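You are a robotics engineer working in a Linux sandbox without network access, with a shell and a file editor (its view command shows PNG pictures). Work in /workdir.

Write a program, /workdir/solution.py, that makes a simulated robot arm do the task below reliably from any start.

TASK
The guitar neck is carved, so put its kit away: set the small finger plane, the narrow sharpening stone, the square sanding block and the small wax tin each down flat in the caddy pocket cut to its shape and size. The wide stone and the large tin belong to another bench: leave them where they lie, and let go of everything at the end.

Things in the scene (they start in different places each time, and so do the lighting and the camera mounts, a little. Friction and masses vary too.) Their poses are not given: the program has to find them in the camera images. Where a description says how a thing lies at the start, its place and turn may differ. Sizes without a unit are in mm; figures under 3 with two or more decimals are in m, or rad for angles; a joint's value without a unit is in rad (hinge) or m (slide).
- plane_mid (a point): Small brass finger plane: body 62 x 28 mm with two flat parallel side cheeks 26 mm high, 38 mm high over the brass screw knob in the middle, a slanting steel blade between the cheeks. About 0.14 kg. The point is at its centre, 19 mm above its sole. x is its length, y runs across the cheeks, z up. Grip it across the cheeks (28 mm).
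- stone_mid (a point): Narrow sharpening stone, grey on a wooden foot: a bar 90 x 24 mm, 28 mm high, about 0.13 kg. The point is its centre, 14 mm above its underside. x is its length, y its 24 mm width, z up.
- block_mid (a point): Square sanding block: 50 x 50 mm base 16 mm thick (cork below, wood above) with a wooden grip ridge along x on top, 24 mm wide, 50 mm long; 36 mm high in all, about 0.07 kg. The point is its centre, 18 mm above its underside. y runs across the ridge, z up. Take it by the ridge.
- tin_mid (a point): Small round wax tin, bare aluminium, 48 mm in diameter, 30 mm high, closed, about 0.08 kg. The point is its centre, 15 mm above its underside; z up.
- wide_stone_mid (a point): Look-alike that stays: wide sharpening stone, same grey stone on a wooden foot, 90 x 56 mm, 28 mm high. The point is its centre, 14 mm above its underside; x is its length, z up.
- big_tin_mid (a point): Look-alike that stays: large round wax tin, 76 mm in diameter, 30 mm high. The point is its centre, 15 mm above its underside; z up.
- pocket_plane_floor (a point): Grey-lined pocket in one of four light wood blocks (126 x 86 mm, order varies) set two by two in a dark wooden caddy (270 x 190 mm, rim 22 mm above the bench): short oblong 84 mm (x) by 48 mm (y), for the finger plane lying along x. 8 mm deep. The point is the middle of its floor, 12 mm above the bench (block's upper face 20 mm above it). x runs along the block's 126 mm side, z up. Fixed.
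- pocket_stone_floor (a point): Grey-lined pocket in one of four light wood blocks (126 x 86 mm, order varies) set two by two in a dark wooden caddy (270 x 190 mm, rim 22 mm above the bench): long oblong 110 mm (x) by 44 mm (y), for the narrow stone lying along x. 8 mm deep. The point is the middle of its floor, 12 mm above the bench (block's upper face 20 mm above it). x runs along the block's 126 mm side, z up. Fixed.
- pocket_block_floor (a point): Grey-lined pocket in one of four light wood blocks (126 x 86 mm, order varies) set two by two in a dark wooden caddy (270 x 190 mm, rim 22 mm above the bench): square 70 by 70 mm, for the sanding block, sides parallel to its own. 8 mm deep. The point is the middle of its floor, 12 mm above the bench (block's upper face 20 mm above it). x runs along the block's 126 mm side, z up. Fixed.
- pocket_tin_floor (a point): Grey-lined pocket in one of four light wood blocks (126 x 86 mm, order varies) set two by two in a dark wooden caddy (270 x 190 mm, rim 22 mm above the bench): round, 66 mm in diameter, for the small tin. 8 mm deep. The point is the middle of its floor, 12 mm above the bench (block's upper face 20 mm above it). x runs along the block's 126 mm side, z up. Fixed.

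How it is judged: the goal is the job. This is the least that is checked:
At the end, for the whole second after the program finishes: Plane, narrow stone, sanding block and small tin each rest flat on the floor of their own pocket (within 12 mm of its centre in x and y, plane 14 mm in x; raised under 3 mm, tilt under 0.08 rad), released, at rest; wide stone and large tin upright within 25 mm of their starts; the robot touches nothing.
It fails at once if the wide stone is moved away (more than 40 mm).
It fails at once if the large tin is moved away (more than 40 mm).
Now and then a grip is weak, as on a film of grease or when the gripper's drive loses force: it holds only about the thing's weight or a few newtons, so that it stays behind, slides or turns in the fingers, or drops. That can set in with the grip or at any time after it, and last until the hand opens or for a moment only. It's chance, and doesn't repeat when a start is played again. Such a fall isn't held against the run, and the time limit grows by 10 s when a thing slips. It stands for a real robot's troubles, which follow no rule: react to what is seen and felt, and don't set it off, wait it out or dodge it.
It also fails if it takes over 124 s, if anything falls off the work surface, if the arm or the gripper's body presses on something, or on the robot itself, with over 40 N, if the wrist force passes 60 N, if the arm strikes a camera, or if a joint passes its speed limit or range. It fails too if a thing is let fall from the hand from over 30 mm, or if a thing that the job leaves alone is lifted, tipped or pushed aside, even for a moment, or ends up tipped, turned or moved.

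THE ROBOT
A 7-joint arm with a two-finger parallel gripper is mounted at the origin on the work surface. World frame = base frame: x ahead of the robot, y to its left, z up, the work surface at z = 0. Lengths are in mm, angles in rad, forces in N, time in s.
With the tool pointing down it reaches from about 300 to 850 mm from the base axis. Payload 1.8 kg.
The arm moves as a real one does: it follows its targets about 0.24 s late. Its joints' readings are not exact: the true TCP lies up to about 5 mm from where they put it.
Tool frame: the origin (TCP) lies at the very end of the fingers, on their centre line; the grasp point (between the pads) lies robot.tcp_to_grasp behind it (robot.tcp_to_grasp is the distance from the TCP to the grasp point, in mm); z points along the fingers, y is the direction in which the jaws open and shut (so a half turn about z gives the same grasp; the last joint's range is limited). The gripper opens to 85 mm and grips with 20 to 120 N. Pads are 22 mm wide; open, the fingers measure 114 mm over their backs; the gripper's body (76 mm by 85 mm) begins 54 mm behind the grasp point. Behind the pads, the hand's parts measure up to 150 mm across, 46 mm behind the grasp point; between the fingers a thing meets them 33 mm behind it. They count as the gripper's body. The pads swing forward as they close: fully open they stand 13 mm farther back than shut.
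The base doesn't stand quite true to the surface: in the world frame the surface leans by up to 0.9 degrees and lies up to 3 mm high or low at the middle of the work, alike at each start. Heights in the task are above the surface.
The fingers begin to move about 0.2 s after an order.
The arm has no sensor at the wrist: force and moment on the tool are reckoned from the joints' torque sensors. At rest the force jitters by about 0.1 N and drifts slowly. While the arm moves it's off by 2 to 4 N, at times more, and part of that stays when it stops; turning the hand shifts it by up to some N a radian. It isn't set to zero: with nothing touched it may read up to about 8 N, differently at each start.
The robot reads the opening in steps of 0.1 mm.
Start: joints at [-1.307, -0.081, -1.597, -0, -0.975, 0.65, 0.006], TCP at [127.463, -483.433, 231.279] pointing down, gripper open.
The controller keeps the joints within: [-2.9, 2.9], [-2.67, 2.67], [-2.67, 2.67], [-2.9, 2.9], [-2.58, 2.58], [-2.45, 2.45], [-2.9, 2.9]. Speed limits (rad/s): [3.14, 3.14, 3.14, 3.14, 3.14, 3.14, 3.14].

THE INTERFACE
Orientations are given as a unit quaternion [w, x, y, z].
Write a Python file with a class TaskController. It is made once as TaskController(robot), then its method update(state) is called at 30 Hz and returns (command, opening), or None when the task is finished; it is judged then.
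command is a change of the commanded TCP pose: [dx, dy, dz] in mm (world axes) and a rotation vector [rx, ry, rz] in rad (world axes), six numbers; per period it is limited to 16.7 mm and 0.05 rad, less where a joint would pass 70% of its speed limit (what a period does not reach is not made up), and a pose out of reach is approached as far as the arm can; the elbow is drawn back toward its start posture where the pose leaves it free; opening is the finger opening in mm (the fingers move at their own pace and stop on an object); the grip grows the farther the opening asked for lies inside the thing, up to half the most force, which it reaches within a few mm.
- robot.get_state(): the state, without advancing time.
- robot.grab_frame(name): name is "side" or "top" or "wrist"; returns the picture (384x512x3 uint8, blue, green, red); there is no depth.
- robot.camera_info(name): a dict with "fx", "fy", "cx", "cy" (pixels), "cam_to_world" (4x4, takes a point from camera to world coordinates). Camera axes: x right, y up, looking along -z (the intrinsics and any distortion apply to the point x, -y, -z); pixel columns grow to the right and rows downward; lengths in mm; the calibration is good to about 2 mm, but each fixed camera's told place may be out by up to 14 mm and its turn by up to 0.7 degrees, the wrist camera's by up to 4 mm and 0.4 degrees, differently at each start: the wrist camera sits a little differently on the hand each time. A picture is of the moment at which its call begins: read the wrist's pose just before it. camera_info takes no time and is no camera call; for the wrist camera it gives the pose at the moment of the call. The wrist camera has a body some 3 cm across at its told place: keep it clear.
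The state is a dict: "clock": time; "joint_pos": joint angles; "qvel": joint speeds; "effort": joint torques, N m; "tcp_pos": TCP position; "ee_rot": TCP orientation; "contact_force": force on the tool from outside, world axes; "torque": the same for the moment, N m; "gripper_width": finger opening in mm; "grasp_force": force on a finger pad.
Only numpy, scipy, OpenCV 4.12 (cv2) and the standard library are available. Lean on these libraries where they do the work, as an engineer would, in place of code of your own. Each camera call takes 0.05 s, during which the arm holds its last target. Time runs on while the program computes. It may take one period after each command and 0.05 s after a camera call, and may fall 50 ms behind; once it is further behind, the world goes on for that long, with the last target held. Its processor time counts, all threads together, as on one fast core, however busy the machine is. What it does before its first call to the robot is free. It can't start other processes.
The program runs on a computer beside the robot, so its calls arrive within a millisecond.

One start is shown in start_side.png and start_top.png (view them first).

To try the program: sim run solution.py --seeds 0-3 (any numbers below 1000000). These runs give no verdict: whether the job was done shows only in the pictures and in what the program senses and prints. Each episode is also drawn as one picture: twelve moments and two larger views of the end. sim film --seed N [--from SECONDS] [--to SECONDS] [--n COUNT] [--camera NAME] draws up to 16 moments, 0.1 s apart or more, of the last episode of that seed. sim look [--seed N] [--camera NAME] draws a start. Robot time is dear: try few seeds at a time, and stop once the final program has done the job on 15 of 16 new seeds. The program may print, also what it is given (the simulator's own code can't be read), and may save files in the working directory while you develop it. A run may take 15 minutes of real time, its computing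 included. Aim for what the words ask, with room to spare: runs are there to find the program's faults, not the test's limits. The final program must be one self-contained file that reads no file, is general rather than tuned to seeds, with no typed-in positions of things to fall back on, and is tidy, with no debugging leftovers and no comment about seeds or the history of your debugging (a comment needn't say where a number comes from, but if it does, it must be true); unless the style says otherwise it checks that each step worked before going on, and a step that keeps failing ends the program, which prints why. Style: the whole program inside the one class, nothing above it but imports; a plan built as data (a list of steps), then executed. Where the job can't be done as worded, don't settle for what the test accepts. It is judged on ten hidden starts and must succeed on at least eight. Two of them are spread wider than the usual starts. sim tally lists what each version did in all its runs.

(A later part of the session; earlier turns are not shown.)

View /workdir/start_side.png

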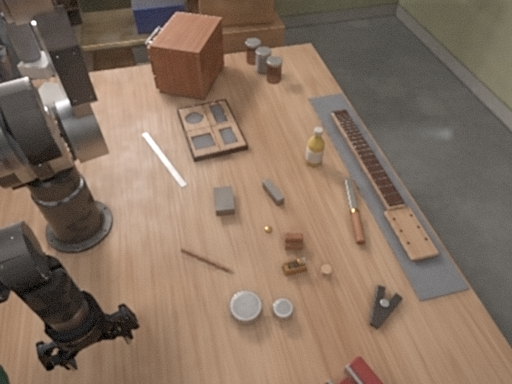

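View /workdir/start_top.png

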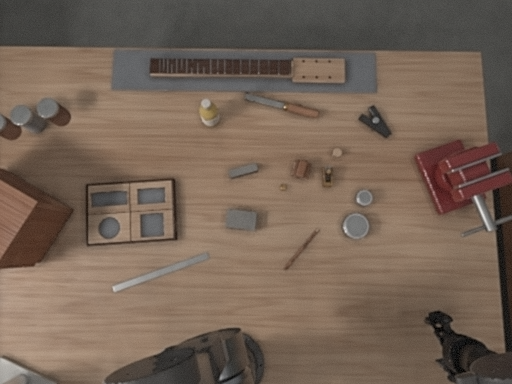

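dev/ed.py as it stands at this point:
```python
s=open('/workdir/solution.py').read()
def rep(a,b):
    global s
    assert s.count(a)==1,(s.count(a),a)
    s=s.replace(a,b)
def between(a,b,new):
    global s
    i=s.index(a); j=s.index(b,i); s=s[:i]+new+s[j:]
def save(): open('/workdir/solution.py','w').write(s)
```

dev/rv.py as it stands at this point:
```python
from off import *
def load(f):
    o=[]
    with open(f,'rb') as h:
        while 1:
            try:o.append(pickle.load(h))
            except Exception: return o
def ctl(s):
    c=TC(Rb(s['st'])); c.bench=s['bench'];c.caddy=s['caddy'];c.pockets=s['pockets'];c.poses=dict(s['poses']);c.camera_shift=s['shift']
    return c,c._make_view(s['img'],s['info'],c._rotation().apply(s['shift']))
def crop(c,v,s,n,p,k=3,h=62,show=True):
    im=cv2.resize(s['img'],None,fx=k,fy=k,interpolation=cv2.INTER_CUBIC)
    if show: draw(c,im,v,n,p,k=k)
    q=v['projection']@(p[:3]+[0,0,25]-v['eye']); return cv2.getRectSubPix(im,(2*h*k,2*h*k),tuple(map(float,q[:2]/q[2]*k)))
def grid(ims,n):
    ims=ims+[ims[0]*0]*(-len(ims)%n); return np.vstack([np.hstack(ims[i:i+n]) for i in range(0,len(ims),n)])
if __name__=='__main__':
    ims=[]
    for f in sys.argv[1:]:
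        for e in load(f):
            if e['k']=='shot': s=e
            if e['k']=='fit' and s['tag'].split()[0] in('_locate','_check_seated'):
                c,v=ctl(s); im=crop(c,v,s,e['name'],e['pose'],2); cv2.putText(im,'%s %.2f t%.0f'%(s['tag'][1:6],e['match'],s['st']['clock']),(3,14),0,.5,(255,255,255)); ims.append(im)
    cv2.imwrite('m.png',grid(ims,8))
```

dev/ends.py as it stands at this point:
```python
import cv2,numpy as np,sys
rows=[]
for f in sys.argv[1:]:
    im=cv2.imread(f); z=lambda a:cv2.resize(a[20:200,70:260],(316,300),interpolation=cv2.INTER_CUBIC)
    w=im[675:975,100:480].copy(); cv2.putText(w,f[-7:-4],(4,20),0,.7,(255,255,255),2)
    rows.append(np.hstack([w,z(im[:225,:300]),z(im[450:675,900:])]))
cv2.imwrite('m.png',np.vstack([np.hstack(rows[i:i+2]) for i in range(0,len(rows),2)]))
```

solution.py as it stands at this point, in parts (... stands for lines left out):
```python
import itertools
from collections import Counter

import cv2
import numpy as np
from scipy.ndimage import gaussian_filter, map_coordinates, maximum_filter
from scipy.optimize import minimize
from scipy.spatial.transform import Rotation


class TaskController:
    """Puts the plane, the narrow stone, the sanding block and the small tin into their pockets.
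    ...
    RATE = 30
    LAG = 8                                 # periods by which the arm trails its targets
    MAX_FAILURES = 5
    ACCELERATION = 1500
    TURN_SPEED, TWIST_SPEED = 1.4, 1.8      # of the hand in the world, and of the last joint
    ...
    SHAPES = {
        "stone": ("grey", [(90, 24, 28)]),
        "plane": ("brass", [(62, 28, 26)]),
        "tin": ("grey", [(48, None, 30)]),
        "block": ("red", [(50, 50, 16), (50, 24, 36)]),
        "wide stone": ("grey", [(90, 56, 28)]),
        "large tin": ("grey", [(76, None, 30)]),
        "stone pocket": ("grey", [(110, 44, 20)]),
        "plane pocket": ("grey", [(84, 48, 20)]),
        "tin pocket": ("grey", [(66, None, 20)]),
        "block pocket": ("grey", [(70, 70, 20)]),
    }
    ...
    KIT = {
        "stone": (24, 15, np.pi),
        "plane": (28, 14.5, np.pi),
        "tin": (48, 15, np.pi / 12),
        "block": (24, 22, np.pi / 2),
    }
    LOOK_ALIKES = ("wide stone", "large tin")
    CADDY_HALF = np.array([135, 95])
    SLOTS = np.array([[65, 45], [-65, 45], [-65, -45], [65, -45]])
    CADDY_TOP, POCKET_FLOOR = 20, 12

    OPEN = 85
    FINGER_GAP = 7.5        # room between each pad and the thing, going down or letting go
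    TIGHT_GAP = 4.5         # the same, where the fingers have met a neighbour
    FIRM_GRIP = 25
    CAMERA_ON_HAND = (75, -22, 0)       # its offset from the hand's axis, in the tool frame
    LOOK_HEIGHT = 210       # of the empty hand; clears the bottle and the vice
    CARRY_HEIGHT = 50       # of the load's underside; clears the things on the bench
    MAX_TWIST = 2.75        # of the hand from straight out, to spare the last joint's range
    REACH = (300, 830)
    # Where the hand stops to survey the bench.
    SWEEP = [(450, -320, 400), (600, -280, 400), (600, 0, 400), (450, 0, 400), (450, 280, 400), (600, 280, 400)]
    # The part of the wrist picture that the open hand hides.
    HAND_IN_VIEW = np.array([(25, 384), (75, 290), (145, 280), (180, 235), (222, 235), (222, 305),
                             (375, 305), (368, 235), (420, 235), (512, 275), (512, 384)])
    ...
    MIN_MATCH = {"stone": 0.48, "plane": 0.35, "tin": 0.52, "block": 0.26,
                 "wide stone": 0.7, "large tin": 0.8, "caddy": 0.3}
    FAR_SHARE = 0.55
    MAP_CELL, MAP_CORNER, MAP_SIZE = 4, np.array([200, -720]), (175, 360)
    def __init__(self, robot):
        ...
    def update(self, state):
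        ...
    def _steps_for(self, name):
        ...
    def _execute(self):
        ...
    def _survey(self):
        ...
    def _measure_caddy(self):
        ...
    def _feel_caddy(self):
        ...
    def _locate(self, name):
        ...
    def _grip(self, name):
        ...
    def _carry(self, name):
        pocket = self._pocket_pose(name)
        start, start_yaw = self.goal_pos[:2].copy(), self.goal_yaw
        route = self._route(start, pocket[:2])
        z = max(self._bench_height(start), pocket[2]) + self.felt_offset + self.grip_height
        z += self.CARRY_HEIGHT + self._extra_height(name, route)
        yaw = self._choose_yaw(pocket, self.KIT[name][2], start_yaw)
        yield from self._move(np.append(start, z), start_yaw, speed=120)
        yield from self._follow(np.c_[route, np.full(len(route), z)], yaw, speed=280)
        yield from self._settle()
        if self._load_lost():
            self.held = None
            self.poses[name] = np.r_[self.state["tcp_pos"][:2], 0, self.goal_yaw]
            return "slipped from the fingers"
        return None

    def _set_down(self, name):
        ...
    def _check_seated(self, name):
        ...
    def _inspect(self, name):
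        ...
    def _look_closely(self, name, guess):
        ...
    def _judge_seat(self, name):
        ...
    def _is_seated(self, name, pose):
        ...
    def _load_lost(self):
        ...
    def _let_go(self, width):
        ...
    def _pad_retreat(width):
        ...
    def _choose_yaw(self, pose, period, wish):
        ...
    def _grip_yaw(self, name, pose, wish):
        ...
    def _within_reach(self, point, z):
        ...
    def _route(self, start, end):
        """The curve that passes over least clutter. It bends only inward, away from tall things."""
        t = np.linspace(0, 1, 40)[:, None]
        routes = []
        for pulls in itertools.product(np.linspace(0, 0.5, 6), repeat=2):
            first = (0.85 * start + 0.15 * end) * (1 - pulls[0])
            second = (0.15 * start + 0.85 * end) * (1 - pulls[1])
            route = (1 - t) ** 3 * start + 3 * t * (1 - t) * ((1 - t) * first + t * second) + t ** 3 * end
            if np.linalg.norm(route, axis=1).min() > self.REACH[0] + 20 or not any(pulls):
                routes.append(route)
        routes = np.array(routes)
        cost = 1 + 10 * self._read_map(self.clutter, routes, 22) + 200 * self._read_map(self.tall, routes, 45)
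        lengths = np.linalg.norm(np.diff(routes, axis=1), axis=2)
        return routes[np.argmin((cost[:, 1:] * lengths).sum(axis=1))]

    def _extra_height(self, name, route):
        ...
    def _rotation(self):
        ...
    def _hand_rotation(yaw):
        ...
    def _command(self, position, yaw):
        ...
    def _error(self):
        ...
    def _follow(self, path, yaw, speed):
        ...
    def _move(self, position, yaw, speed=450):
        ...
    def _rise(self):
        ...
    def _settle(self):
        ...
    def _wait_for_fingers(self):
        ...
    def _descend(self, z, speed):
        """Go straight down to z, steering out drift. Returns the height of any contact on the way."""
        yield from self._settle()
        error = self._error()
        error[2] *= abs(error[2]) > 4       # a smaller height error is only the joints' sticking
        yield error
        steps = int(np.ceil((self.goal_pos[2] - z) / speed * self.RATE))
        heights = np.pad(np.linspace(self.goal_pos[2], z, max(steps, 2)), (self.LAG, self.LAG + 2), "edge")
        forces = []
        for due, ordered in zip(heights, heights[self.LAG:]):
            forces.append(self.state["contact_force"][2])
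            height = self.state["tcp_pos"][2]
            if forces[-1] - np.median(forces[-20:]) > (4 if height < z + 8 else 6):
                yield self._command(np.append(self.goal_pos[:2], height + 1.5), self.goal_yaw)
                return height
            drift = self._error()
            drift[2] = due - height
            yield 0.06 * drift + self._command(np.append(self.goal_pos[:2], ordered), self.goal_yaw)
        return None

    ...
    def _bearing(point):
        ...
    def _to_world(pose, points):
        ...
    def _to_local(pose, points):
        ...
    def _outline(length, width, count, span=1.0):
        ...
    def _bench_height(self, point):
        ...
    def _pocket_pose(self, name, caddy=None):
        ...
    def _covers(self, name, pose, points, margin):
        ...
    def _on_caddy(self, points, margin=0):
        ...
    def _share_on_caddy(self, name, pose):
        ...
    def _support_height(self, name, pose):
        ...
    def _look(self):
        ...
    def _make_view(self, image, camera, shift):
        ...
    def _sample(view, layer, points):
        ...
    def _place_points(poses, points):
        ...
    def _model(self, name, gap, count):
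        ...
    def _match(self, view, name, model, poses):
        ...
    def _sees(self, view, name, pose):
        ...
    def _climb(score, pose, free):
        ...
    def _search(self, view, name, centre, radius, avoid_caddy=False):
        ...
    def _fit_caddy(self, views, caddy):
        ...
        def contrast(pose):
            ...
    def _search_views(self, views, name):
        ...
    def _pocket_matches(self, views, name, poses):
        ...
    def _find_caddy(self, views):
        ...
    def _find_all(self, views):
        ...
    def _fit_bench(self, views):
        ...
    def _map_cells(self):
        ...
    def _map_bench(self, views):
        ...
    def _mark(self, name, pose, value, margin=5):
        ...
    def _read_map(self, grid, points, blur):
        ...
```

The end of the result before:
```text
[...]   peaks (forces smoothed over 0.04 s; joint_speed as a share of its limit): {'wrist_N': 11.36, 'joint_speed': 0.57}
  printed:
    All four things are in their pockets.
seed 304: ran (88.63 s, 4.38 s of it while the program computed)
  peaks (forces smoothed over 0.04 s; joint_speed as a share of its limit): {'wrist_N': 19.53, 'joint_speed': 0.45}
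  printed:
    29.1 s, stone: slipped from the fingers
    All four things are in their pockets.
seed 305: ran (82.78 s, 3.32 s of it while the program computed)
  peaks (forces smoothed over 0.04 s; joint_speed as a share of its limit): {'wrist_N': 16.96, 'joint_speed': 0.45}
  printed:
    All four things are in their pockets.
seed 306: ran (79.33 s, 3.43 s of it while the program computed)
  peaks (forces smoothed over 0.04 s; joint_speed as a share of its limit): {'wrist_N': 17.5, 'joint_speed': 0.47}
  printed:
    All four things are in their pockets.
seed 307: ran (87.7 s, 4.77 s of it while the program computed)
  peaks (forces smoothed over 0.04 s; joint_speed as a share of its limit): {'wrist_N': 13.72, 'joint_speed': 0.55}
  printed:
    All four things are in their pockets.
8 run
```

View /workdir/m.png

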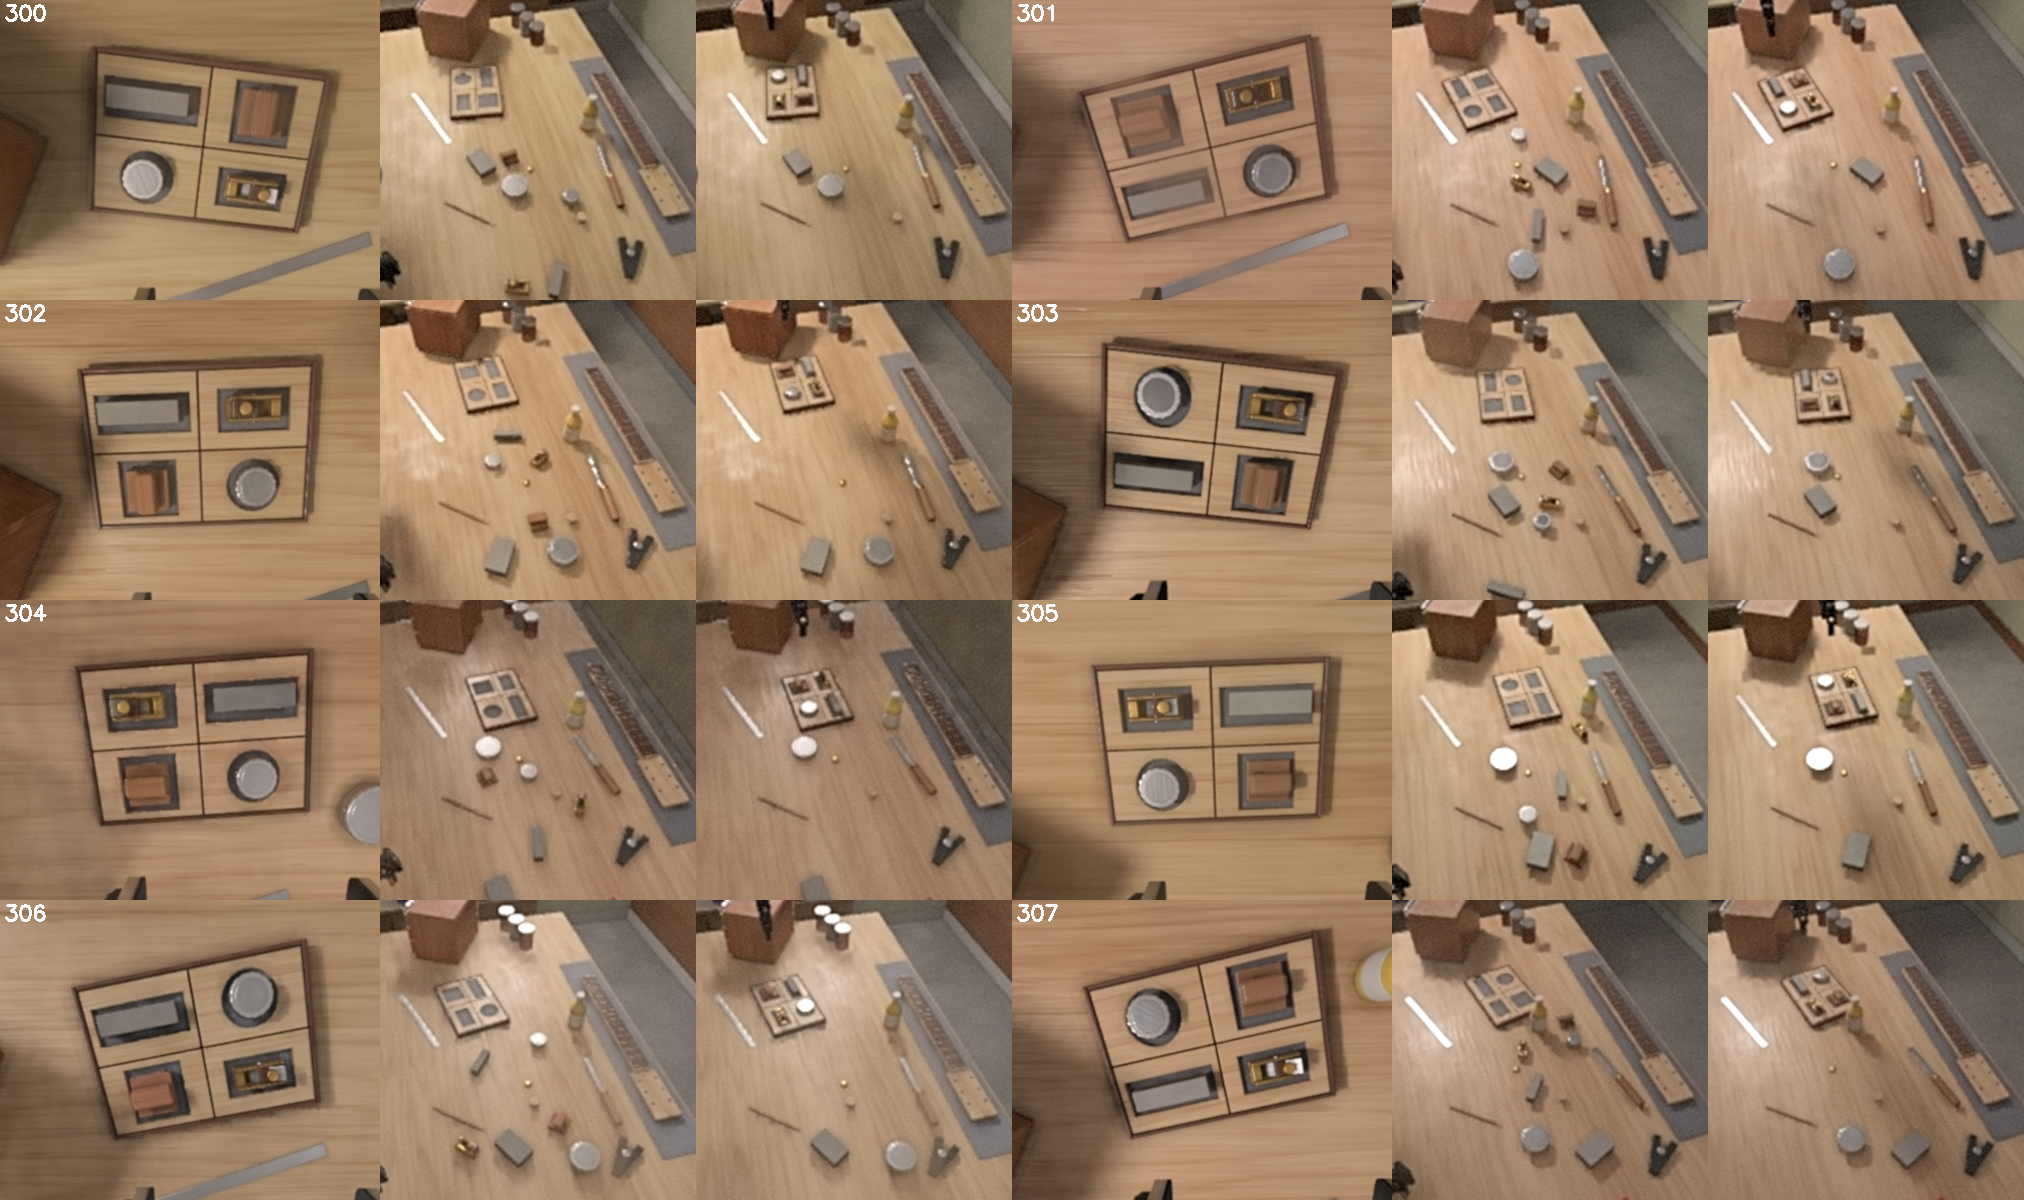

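```bash
cd /workdir; sim film --seed 307 --from 52 --to 82 --n 16 --camera side; sim look --seed 307 --camera top; python3 - <<'E'
import cv2,numpy as np,glob
T=[]
for f in sorted(glob.glob('looks/2*.png')):
    t=cv2.imread(f)[60:300,150:400].copy(); cv2.putText(t,f[6:-4],(2,14),0,.5,(255,255,255)); T.append(cv2.resize(t,(200,192)))
T+=[T[0]*0]*(-len(T)%10)
cv2.imwrite('m.png',np.vstack([np.hstack(T[i:i+10]) for i in range(0,len(T),10)]))
E
cp $(ls -t pics/part_*307.png | head -1) f.png
```

View /workdir/f.png

View /workdir/m.png

```text
picture: /workdir/pics/part_5_307.png
picture: /workdir/pics/look_61.png
```

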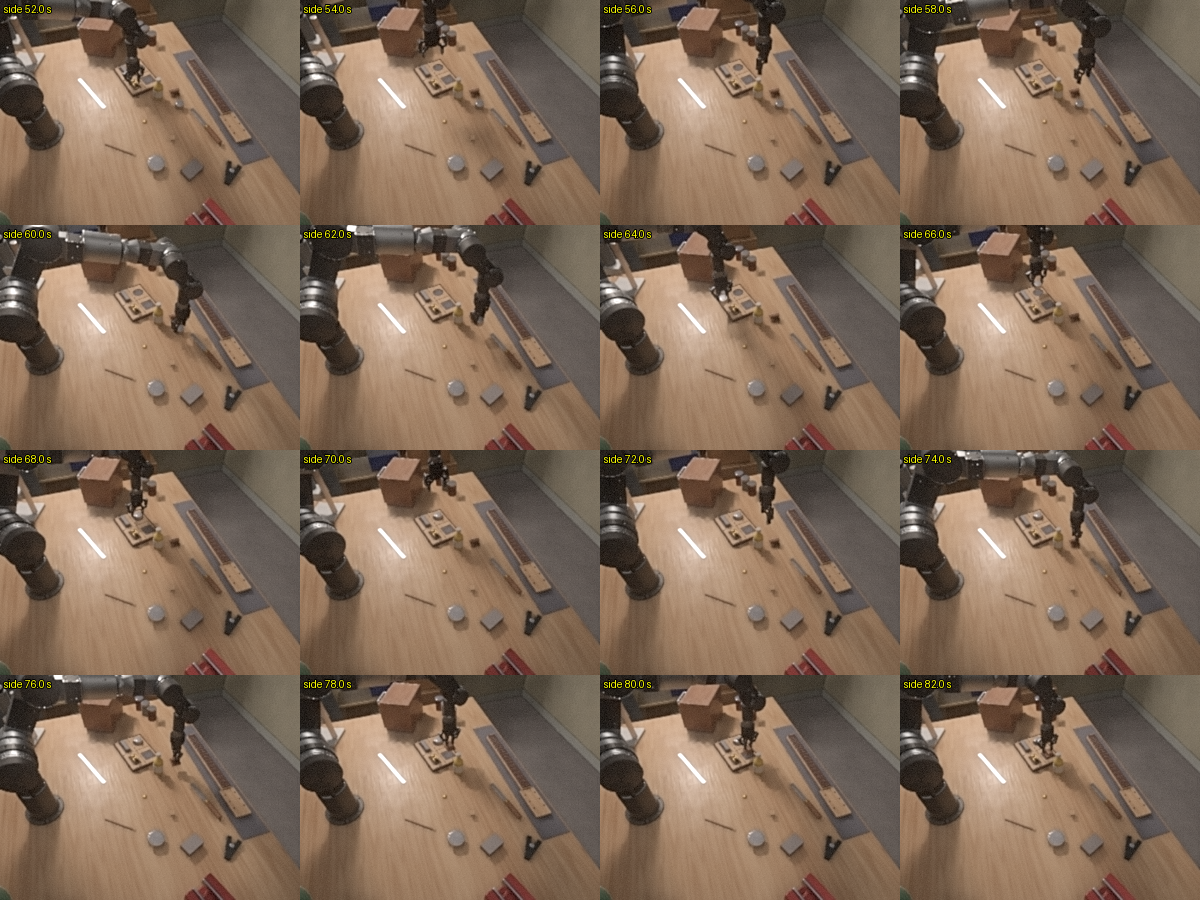

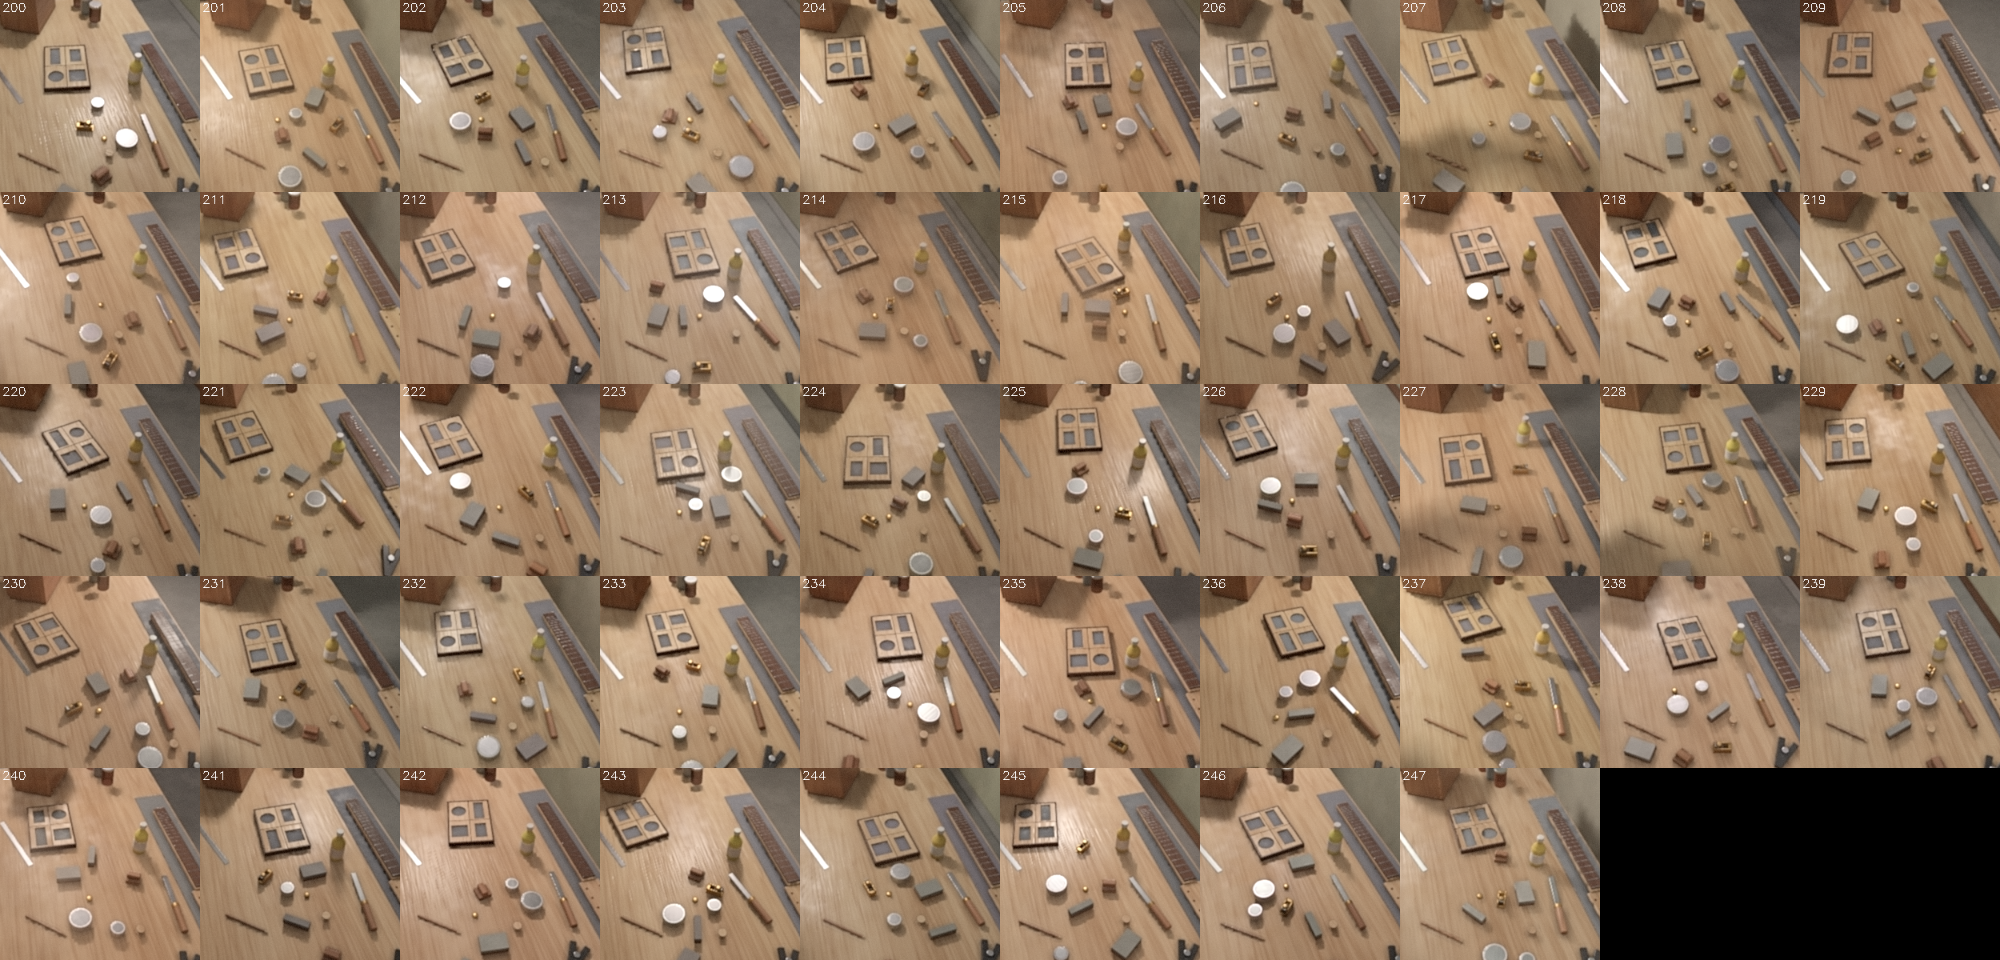

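```bash
cd /workdir; cat > dev/e14.py <<'E'
from ed import *
between('        z = max(self._bench_height(start), pocket[2])','        yield from self._settle()\n        if self._load_lost','''        low = max(self._bench_height(start), pocket[2]) + self.felt_offset + self.grip_height
        low += self.CARRY_HEIGHT + self._extra_height(name, route)
        room = self._read_map(self.MAP_CELL * distance_transform_edt(self.tall == 0), route, 0).min()
        z = low if room > self.HAND_ROOM else self.LOOK_HEIGHT
        yaw = self._choose_yaw(pocket, self.KIT[name][2], start_yaw)
        yield from self._move(np.append(start, z), start_yaw, speed=120)
        yield from self._follow(np.c_[route, np.full(len(route), z)], yaw, speed=280)
        if z > low:
            yield from self._move(np.append(pocket[:2], low), yaw, speed=200)
''')
rep('''    MAX_TWIST =''','''    HAND_ROOM = 55          # a route nearer than this to something tall is run at LOOK_HEIGHT
    MAX_TWIST =''')
rep("# of the empty hand; clears the bottle and the vice","# of the TCP; clears the bottle and the vice")
rep('import gaussian_filter,','import distance_transform_edt, gaussian_filter,')
rep('''"""The curve that passes over least clutter. It bends only inward, away from tall things."""''','''"""Of some curves bent toward the robot, the one over least clutter and farthest from tall things."""''')
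save()
E
python3 dev/e14.py; cat > dev/t13.py <<'E'
from rv import *
import os
from scipy.ndimage import distance_transform_edt
ims=[]
for f in sorted(glob.glob('data/r_*'),key=os.path.getmtime)[-12:]:
    sv=[e for e in load(f) if e['k']=='shot' and e['tag']=='_survey '][:6]
    vs=[ctl(s)[1] for s in sv]; c,_=ctl(sv[0]); miss=c._find_all(vs); c._fit_bench(vs); c._map_bench(vs)
    m=np.dstack([np.clip(c.clutter*128,0,255)]*3); m[c.tall>0]=(0,0,255); m=np.ascontiguousarray(cv2.resize(np.uint8(m)[::-1,::-1],None,fx=1.75,fy=1.75))
    px=lambda r:np.int32(np.c_[(360-(r[:,1]+720)/4)*1.75,(175-(r[:,0]-200)/4)*1.75]); o=[]
    for n in c.KIT:
        p=c.poses[n]; k=c._pocket_pose(n); c._mark(n,p,0,10); r=c._route(p[:2],k[:2]); o.append(round(c._read_map(4*distance_transform_edt(c.tall==0),r,0).min()))
        cv2.polylines(m,[px(r)],False,(0,255,0))
    print(f,o); ims.append(m)
cv2.imwrite('m.png',grid(ims,3))
E
python3 dev/t13.py
```

View /workdir/m.png

```text
data/r_32068_1.pkl [132, 166, 292, 206]
data/r_27956_1.pkl [151, 207, 228, 115]
data/r_30432_1.pkl [277, 162, 172, 81]
data/r_32249_1.pkl [68, 79, 172, 83]
data/r_32630_1.pkl [151, 132, 174, 124]
data/r_32233_0.pkl [172, 202, 106, 112]
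data/r_31888_0.pkl [199, 189, 198, 154]
data/r_29393_0.pkl [233, 144, 170, 84]
data/r_30069_0.pkl [156, 121, 188, 199]
data/r_32090_0.pkl [141, 227, 115, 194]
data/r_30377_0.pkl [114, 132, 130, 228]
data/r_28351_0.pkl [141, 132, 189, 152]
```

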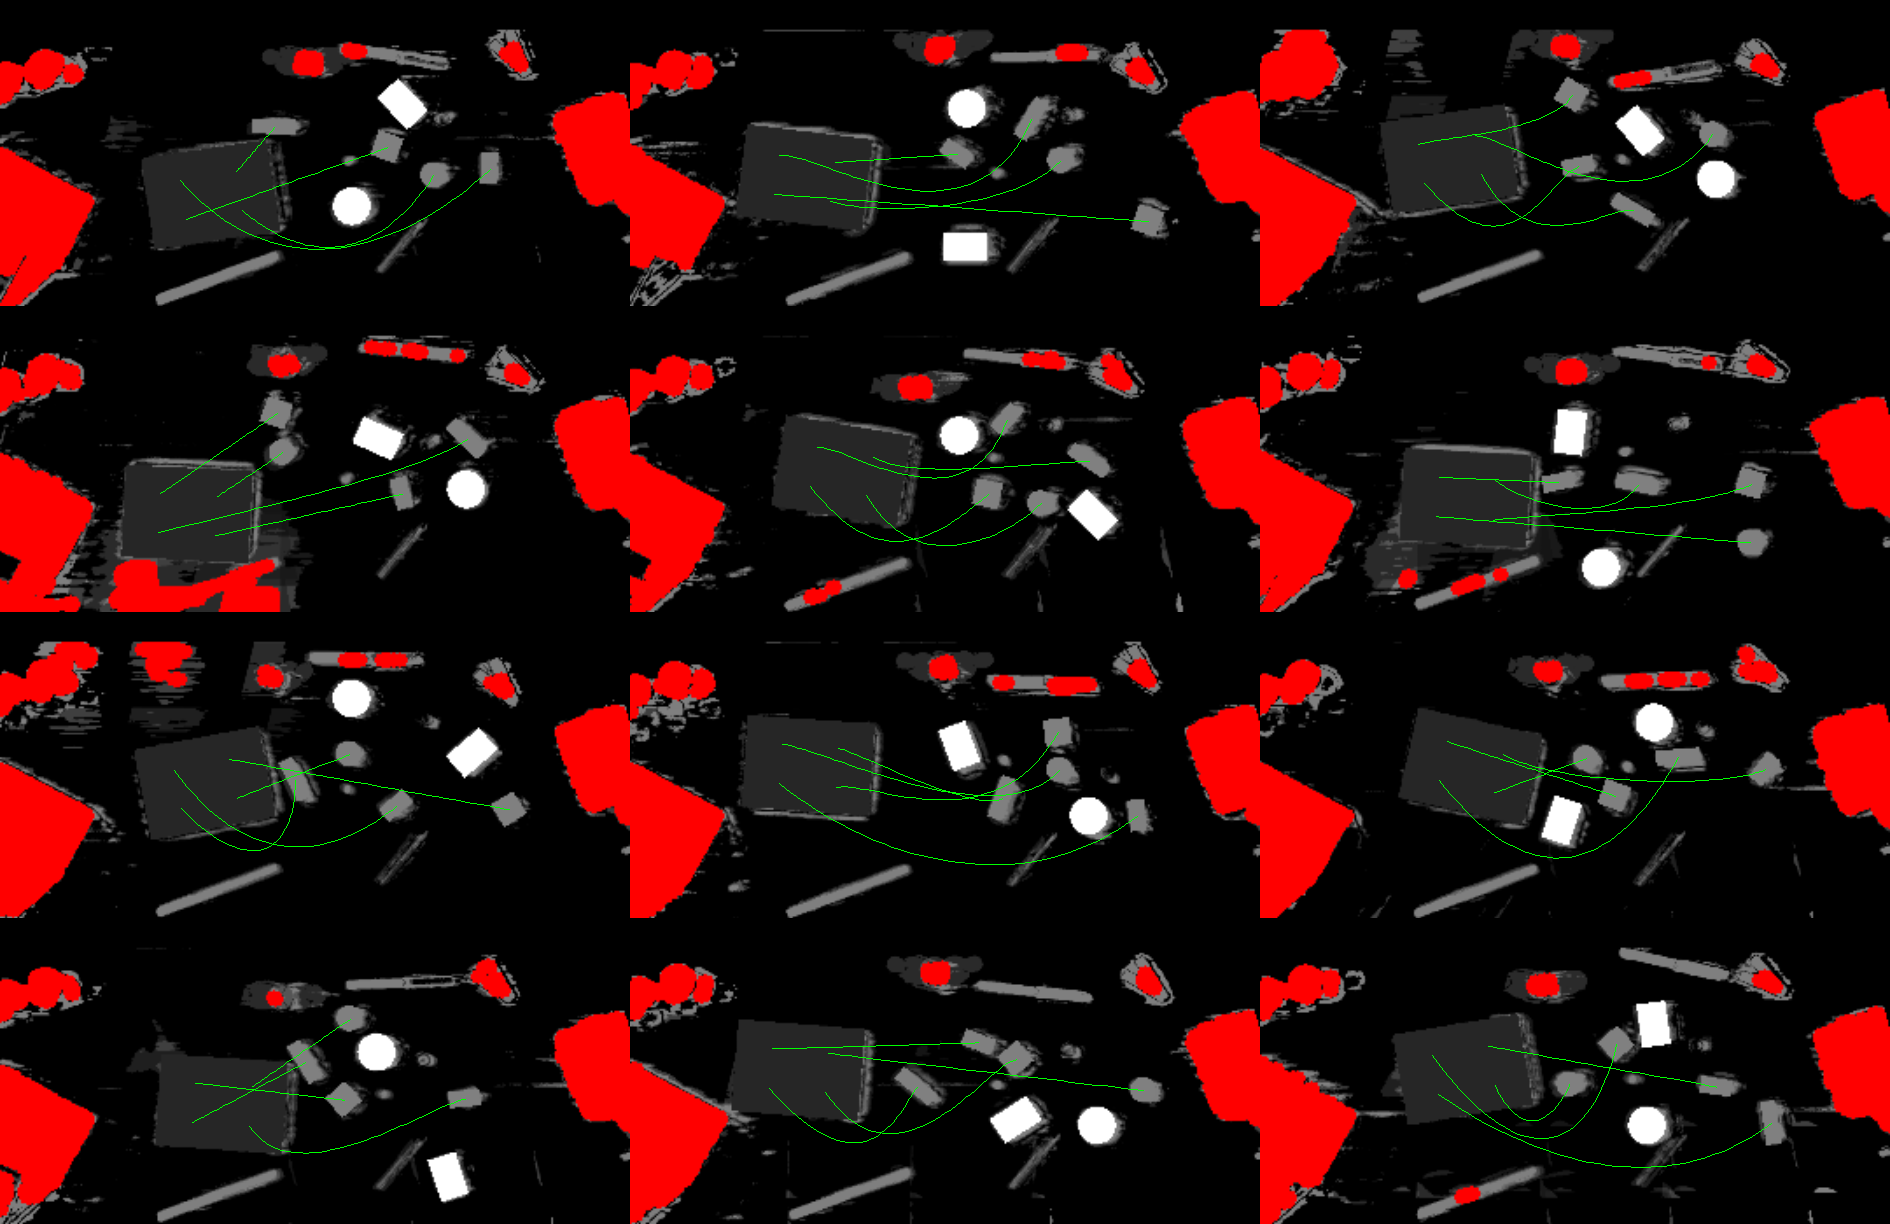

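```bash
cd /workdir; sed 's/HAND_ROOM = 55 /HAND_ROOM = 100/; s/^        if z > low:/        print(name, round(room), round(z))\n        if z > low:/' solution.py > dev/high.py; sim run dev/high.py --seeds 307; md5sum solution.py; sim run solution.py --seeds 400-407 | tee out.txt | grep -v drawn; python3 dev/ends.py $(grep drawn out.txt | awk '{print $NF}')
```

View /workdir/m.png

```text
seed 307: ran (95.83 s, 5.0 s of it while the program computed)
  peaks (forces smoothed over 0.04 s; joint_speed as a share of its limit): {'wrist_N': 15.0, 'joint_speed': 0.55}
  printed:
    stone 115 72
    plane 75 210
    tin 39 210
    block 31 210
    All four things are in their pockets.
seed 307 drawn, picture: /workdir/pics/film_61_307.png
1 run
6b1c4f46be4eadfd6489696c8c9c49a5  solution.py
seed 400: ran (83.31 s, 4.64 s of it while the program computed)
  peaks (forces smoothed over 0.04 s; joint_speed as a share of its limit): {'wrist_N': 12.84, 'joint_speed': 0.6}
  printed:
    All four things are in their pockets.
seed 401: ran (82.09 s, 4.16 s of it while the program computed)
  peaks (forces smoothed over 0.04 s; joint_speed as a share of its limit): {'wrist_N': 12.81, 'joint_speed': 0.54}
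  printed:
    All four things are in their pockets.
seed 402: ran (83.51 s, 5.08 s of it while the program computed)
  peaks (forces smoothed over 0.04 s; joint_speed as a share of its limit): {'wrist_N': 16.22, 'joint_speed': 0.59}
  printed:
    All four things are in their pockets.
seed 403: ran (82.47 s, 4.4 s of it while the program computed)
  peaks (forces smoothed over 0.04 s; joint_speed as a share of its limit): {'wrist_N': 14.41, 'joint_speed': 0.53}
  printed:
    All four things are in their pockets.
seed 404: ran (89.08 s, 4.67 s of it while the program computed)
  peaks (forces smoothed over 0.04 s; joint_speed as a share of its limit): {'wrist_N': 14.21, 'joint_speed': 0.5}
  printed:
    All four things are in their pockets.
seed 405: ran (78.88 s, 3.74 s of it while the program computed)
  peaks (forces smoothed over 0.04 s; joint_speed as a share of its limit): {'wrist_N': 16.47, 'joint_speed': 0.54}
  printed:
    All four things are in their pockets.
seed 406: ran (92.01 s, 4.26 s of it while the program computed)
  peaks (forces smoothed over 0.04 s; joint_speed as a share of its limit): {'wrist_N': 19.03, 'joint_speed': 0.46}
  printed:
    57.7 s, tin: slipped from the fingers
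    All four things are in their pockets.
seed 407: ran (80.79 s, 4.69 s of it while the program computed)
  peaks (forces smoothed over 0.04 s; joint_speed as a share of its limit): {'wrist_N': 18.91, 'joint_speed': 0.46}
  printed:
    All four things are in their pockets.
8 run
```

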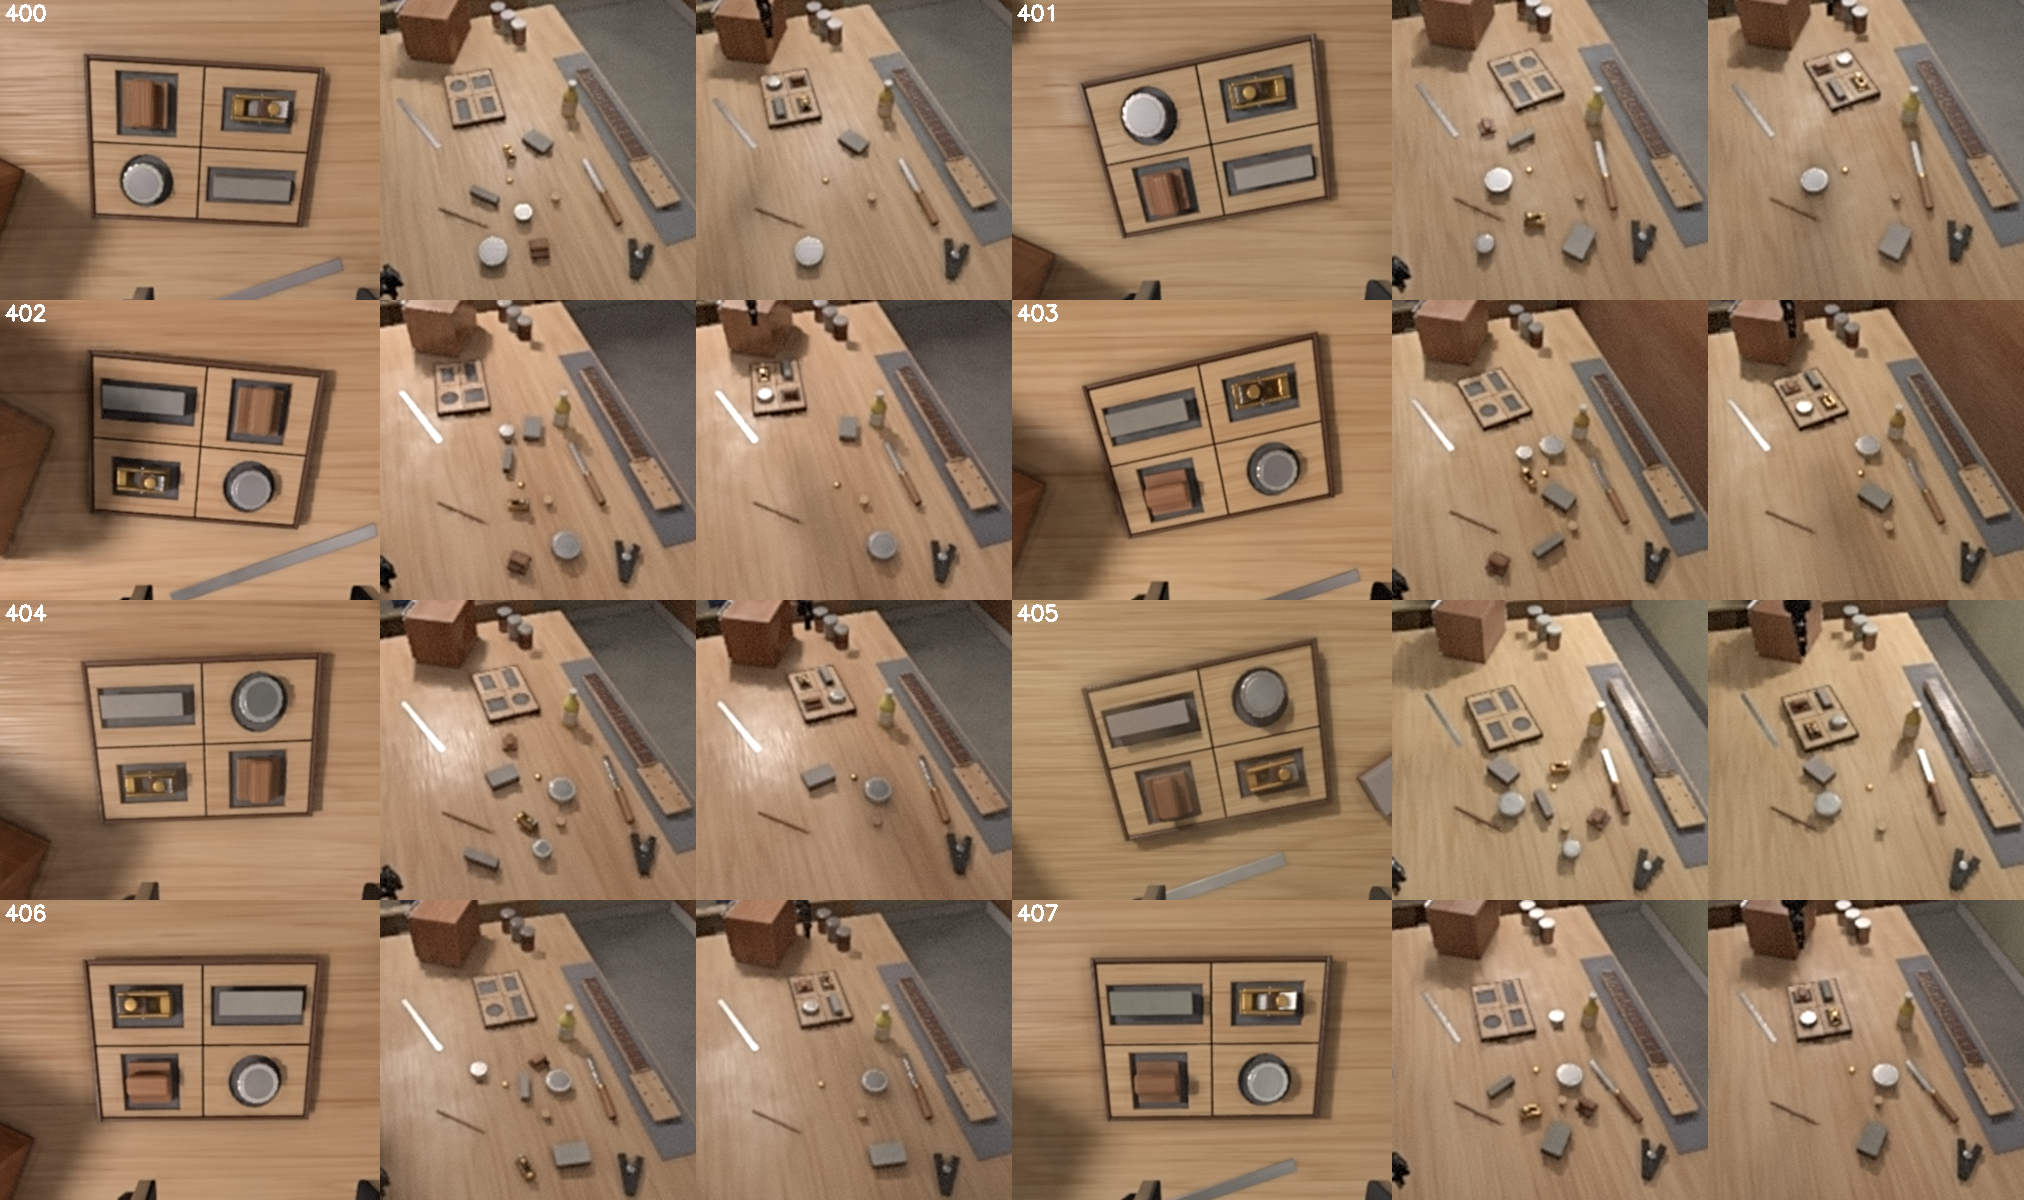

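```bash
cd /workdir; sim run solution.py --seeds 408-415 | tee out.txt | grep -v drawn; python3 dev/ends.py $(grep drawn out.txt | awk '{print $NF}'); md5sum solution.py; sim tally; head -12 solution.py; grep -nE "dbg|seed|open\(|TODO" solution.py
```

View /workdir/m.png

```text
seed 408: ran (87.4 s, 4.57 s of it while the program computed)
  peaks (forces smoothed over 0.04 s; joint_speed as a share of its limit): {'wrist_N': 17.44, 'joint_speed': 0.52}
  printed:
    All four things are in their pockets.
seed 409: ran (90.71 s, 4.49 s of it while the program computed)
  peaks (forces smoothed over 0.04 s; joint_speed as a share of its limit): {'wrist_N': 18.6, 'joint_speed': 0.55}
  printed:
    29.8 s, stone: slipped from the fingers
    All four things are in their pockets.
seed 410: ran (82.84 s, 5.34 s of it while the program computed)
  peaks (forces smoothed over 0.04 s; joint_speed as a share of its limit): {'wrist_N': 20.43, 'joint_speed': 0.55}
  printed:
    All four things are in their pockets.
seed 411: ran (79.63 s, 3.79 s of it while the program computed)
  peaks (forces smoothed over 0.04 s; joint_speed as a share of its limit): {'wrist_N': 13.65, 'joint_speed': 0.56}
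  printed:
    All four things are in their pockets.
seed 412: ran (84.57 s, 4.53 s of it while the program computed)
  peaks (forces smoothed over 0.04 s; joint_speed as a share of its limit): {'wrist_N': 13.65, 'joint_speed': 0.45}
  printed:
    All four things are in their pockets.
seed 413: ran (81.23 s, 4.33 s of it while the program computed)
  peaks (forces smoothed over 0.04 s; joint_speed as a share of its limit): {'wrist_N': 13.93, 'joint_speed': 0.45}
  printed:
    All four things are in their pockets.
seed 414: ran (80.63 s, 4.47 s of it while the program computed)
  peaks (forces smoothed over 0.04 s; joint_speed as a share of its limit): {'wrist_N': 19.24, 'joint_speed': 0.45}
  printed:
    All four things are in their pockets.
seed 415: ran (86.05 s, 3.78 s of it while the program computed)
  peaks (forces smoothed over 0.04 s; joint_speed as a share of its limit): {'wrist_N': 16.37, 'joint_speed': 0.56}
  printed:
    All four things are in their pockets.
8 run
6b1c4f46be4eadfd6489696c8c9c49a5  solution.py
version 1, dev/probe.py: 1 runs, on seeds 0; peak wrist force 0 N, highest fall 0 mm, largest shift of a thing to be left alone 0 mm
version 2, dev/collect.py: 4 runs, on seeds 0-3; peak wrist force 2 N, highest fall 0 mm, largest shift of a thing to be left alone 0 mm
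version 3, dev/base.py: 4 runs, on seeds 2-5; peak wrist force 63 N, highest fall 0 mm, largest shift of a thing to be left alone 0 mm
version 4, dev/logged.py: 3 runs, on seeds 3-5; peak wrist force 21 N, highest fall 0 mm, largest shift of a thing to be left alone 0 mm
version 5, dev/logged.py: 8 runs, on seeds 6-13; peak wrist force 63 N, highest fall 0 mm, largest shift of a thing to be left alone 0 mm
version 6, dev/logged.py: 5 runs, on seeds 6-10; peak wrist force 21 N, highest fall 0 mm, largest shift of a thing to be left alone 0 mm
version 7, dev/injected.py: 4 runs, on seeds 14-17; peak wrist force 16 N, highest fall 5 mm, largest shift of a thing to be left alone 0 mm
version 8, solution.py: 16 runs, on seeds 100-115; peak wrist force 23 N, highest fall 0 mm, largest shift of a thing to be left alone 0 mm
version 9, dev/logged.py: 3 runs, on seeds 108-109,115; peak wrist force 23 N, highest fall 0 mm, largest shift of a thing to be left alone 0 mm
version 10, solution.py: 12 runs, on seeds 108-109,115,215,300-307; peak wrist force 23 N, highest fall 0 mm, largest shift of a thing to be left alone 0 mm
version 11, dev/high.py: 1 runs, on seeds 307; peak wrist force 15 N, highest fall 0 mm, largest shift of a thing to be left alone 0 mm
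version 12, solution.py as it stands: 16 runs, on seeds 400-415; peak wrist force 20 N, highest fall 0 mm, largest shift of a thing to be left alone 0 mm
import itertools
from collections import Counter

import cv2
import numpy as np
from scipy.ndimage import distance_transform_edt, gaussian_filter, map_coordinates, maximum_filter
from scipy.optimize import minimize
from scipy.spatial.transform import Rotation


class TaskController:
    """Puts the plane, the narrow stone, the sanding block and the small tin into their pockets.
```

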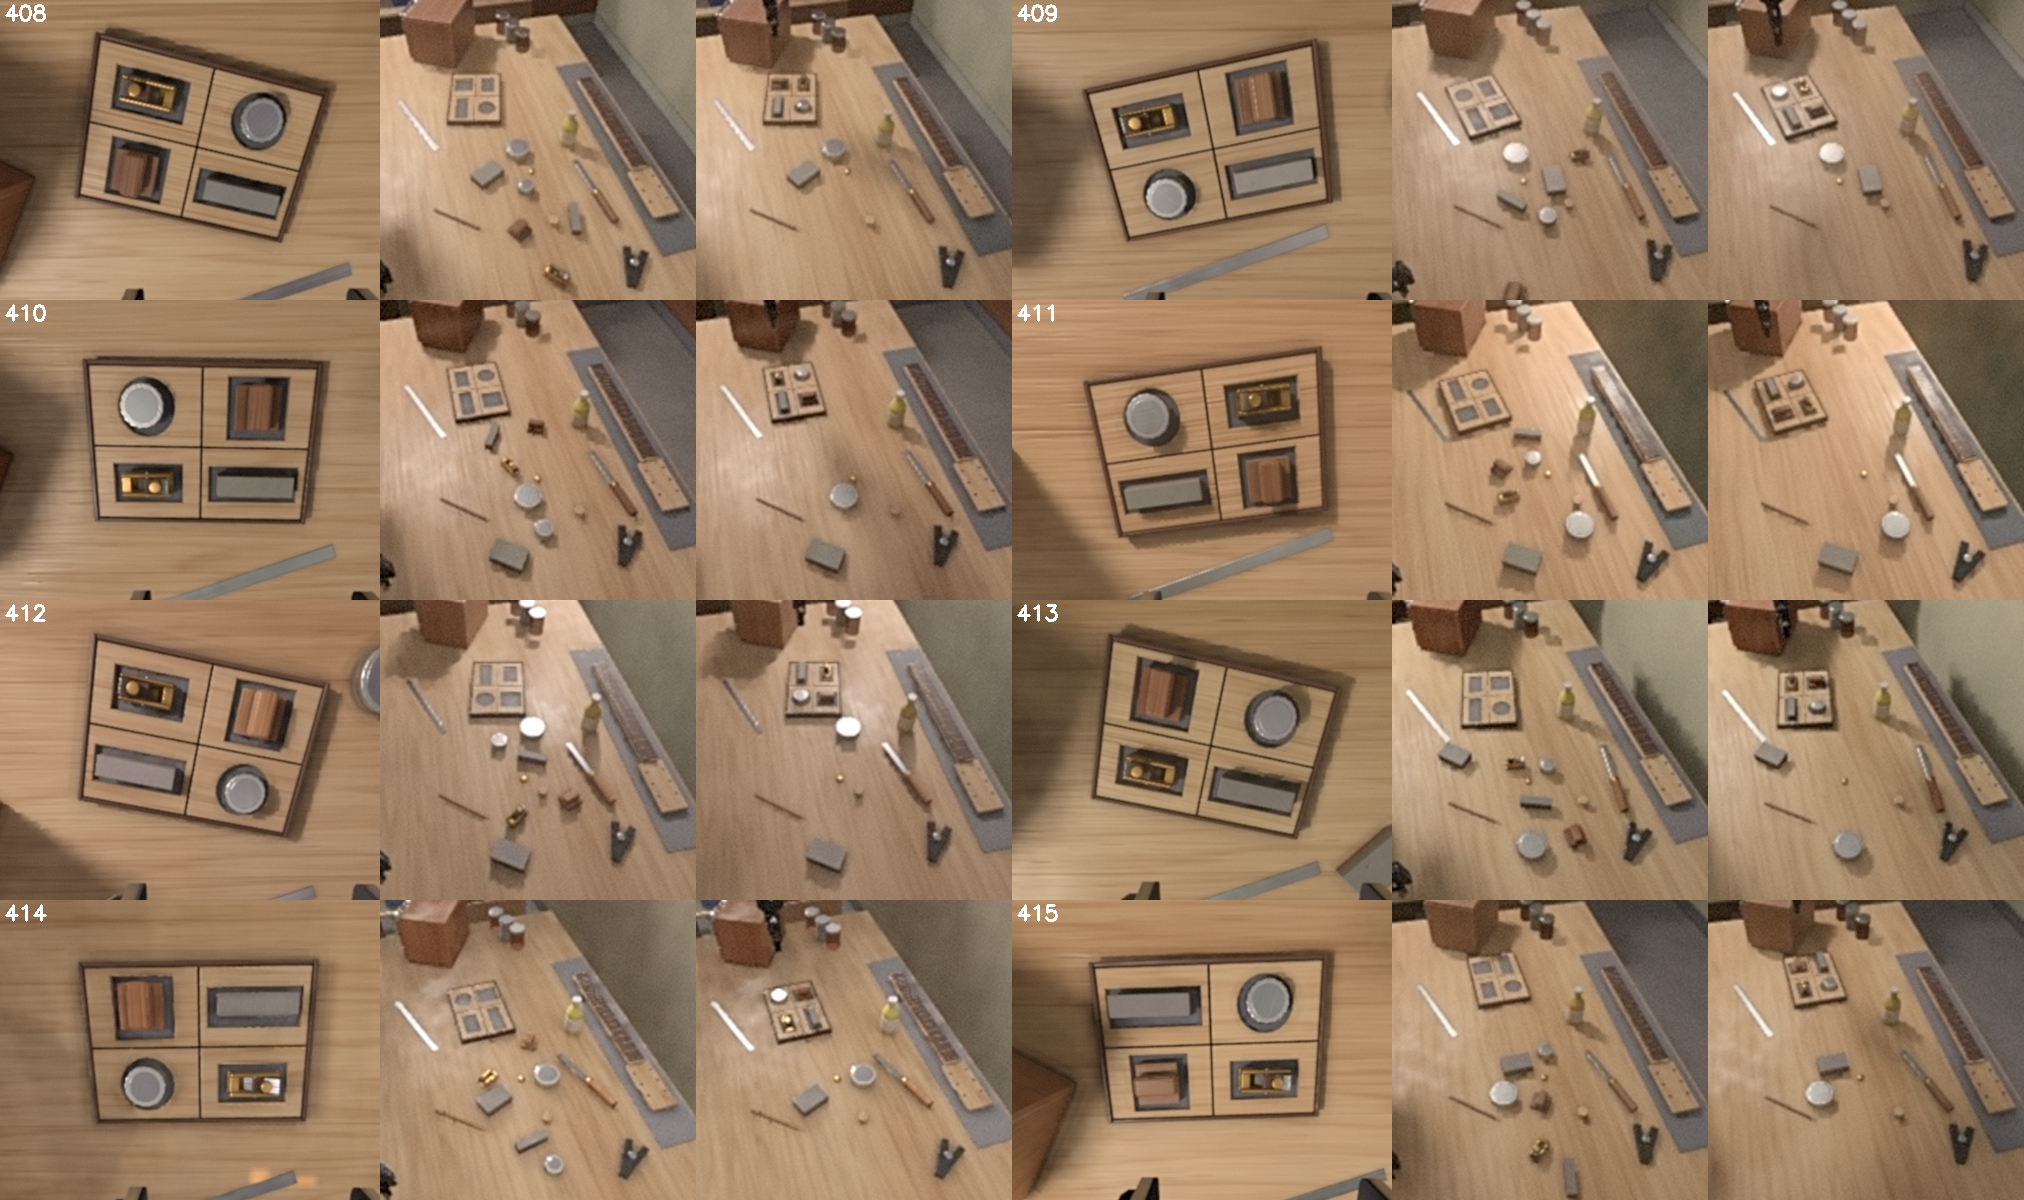

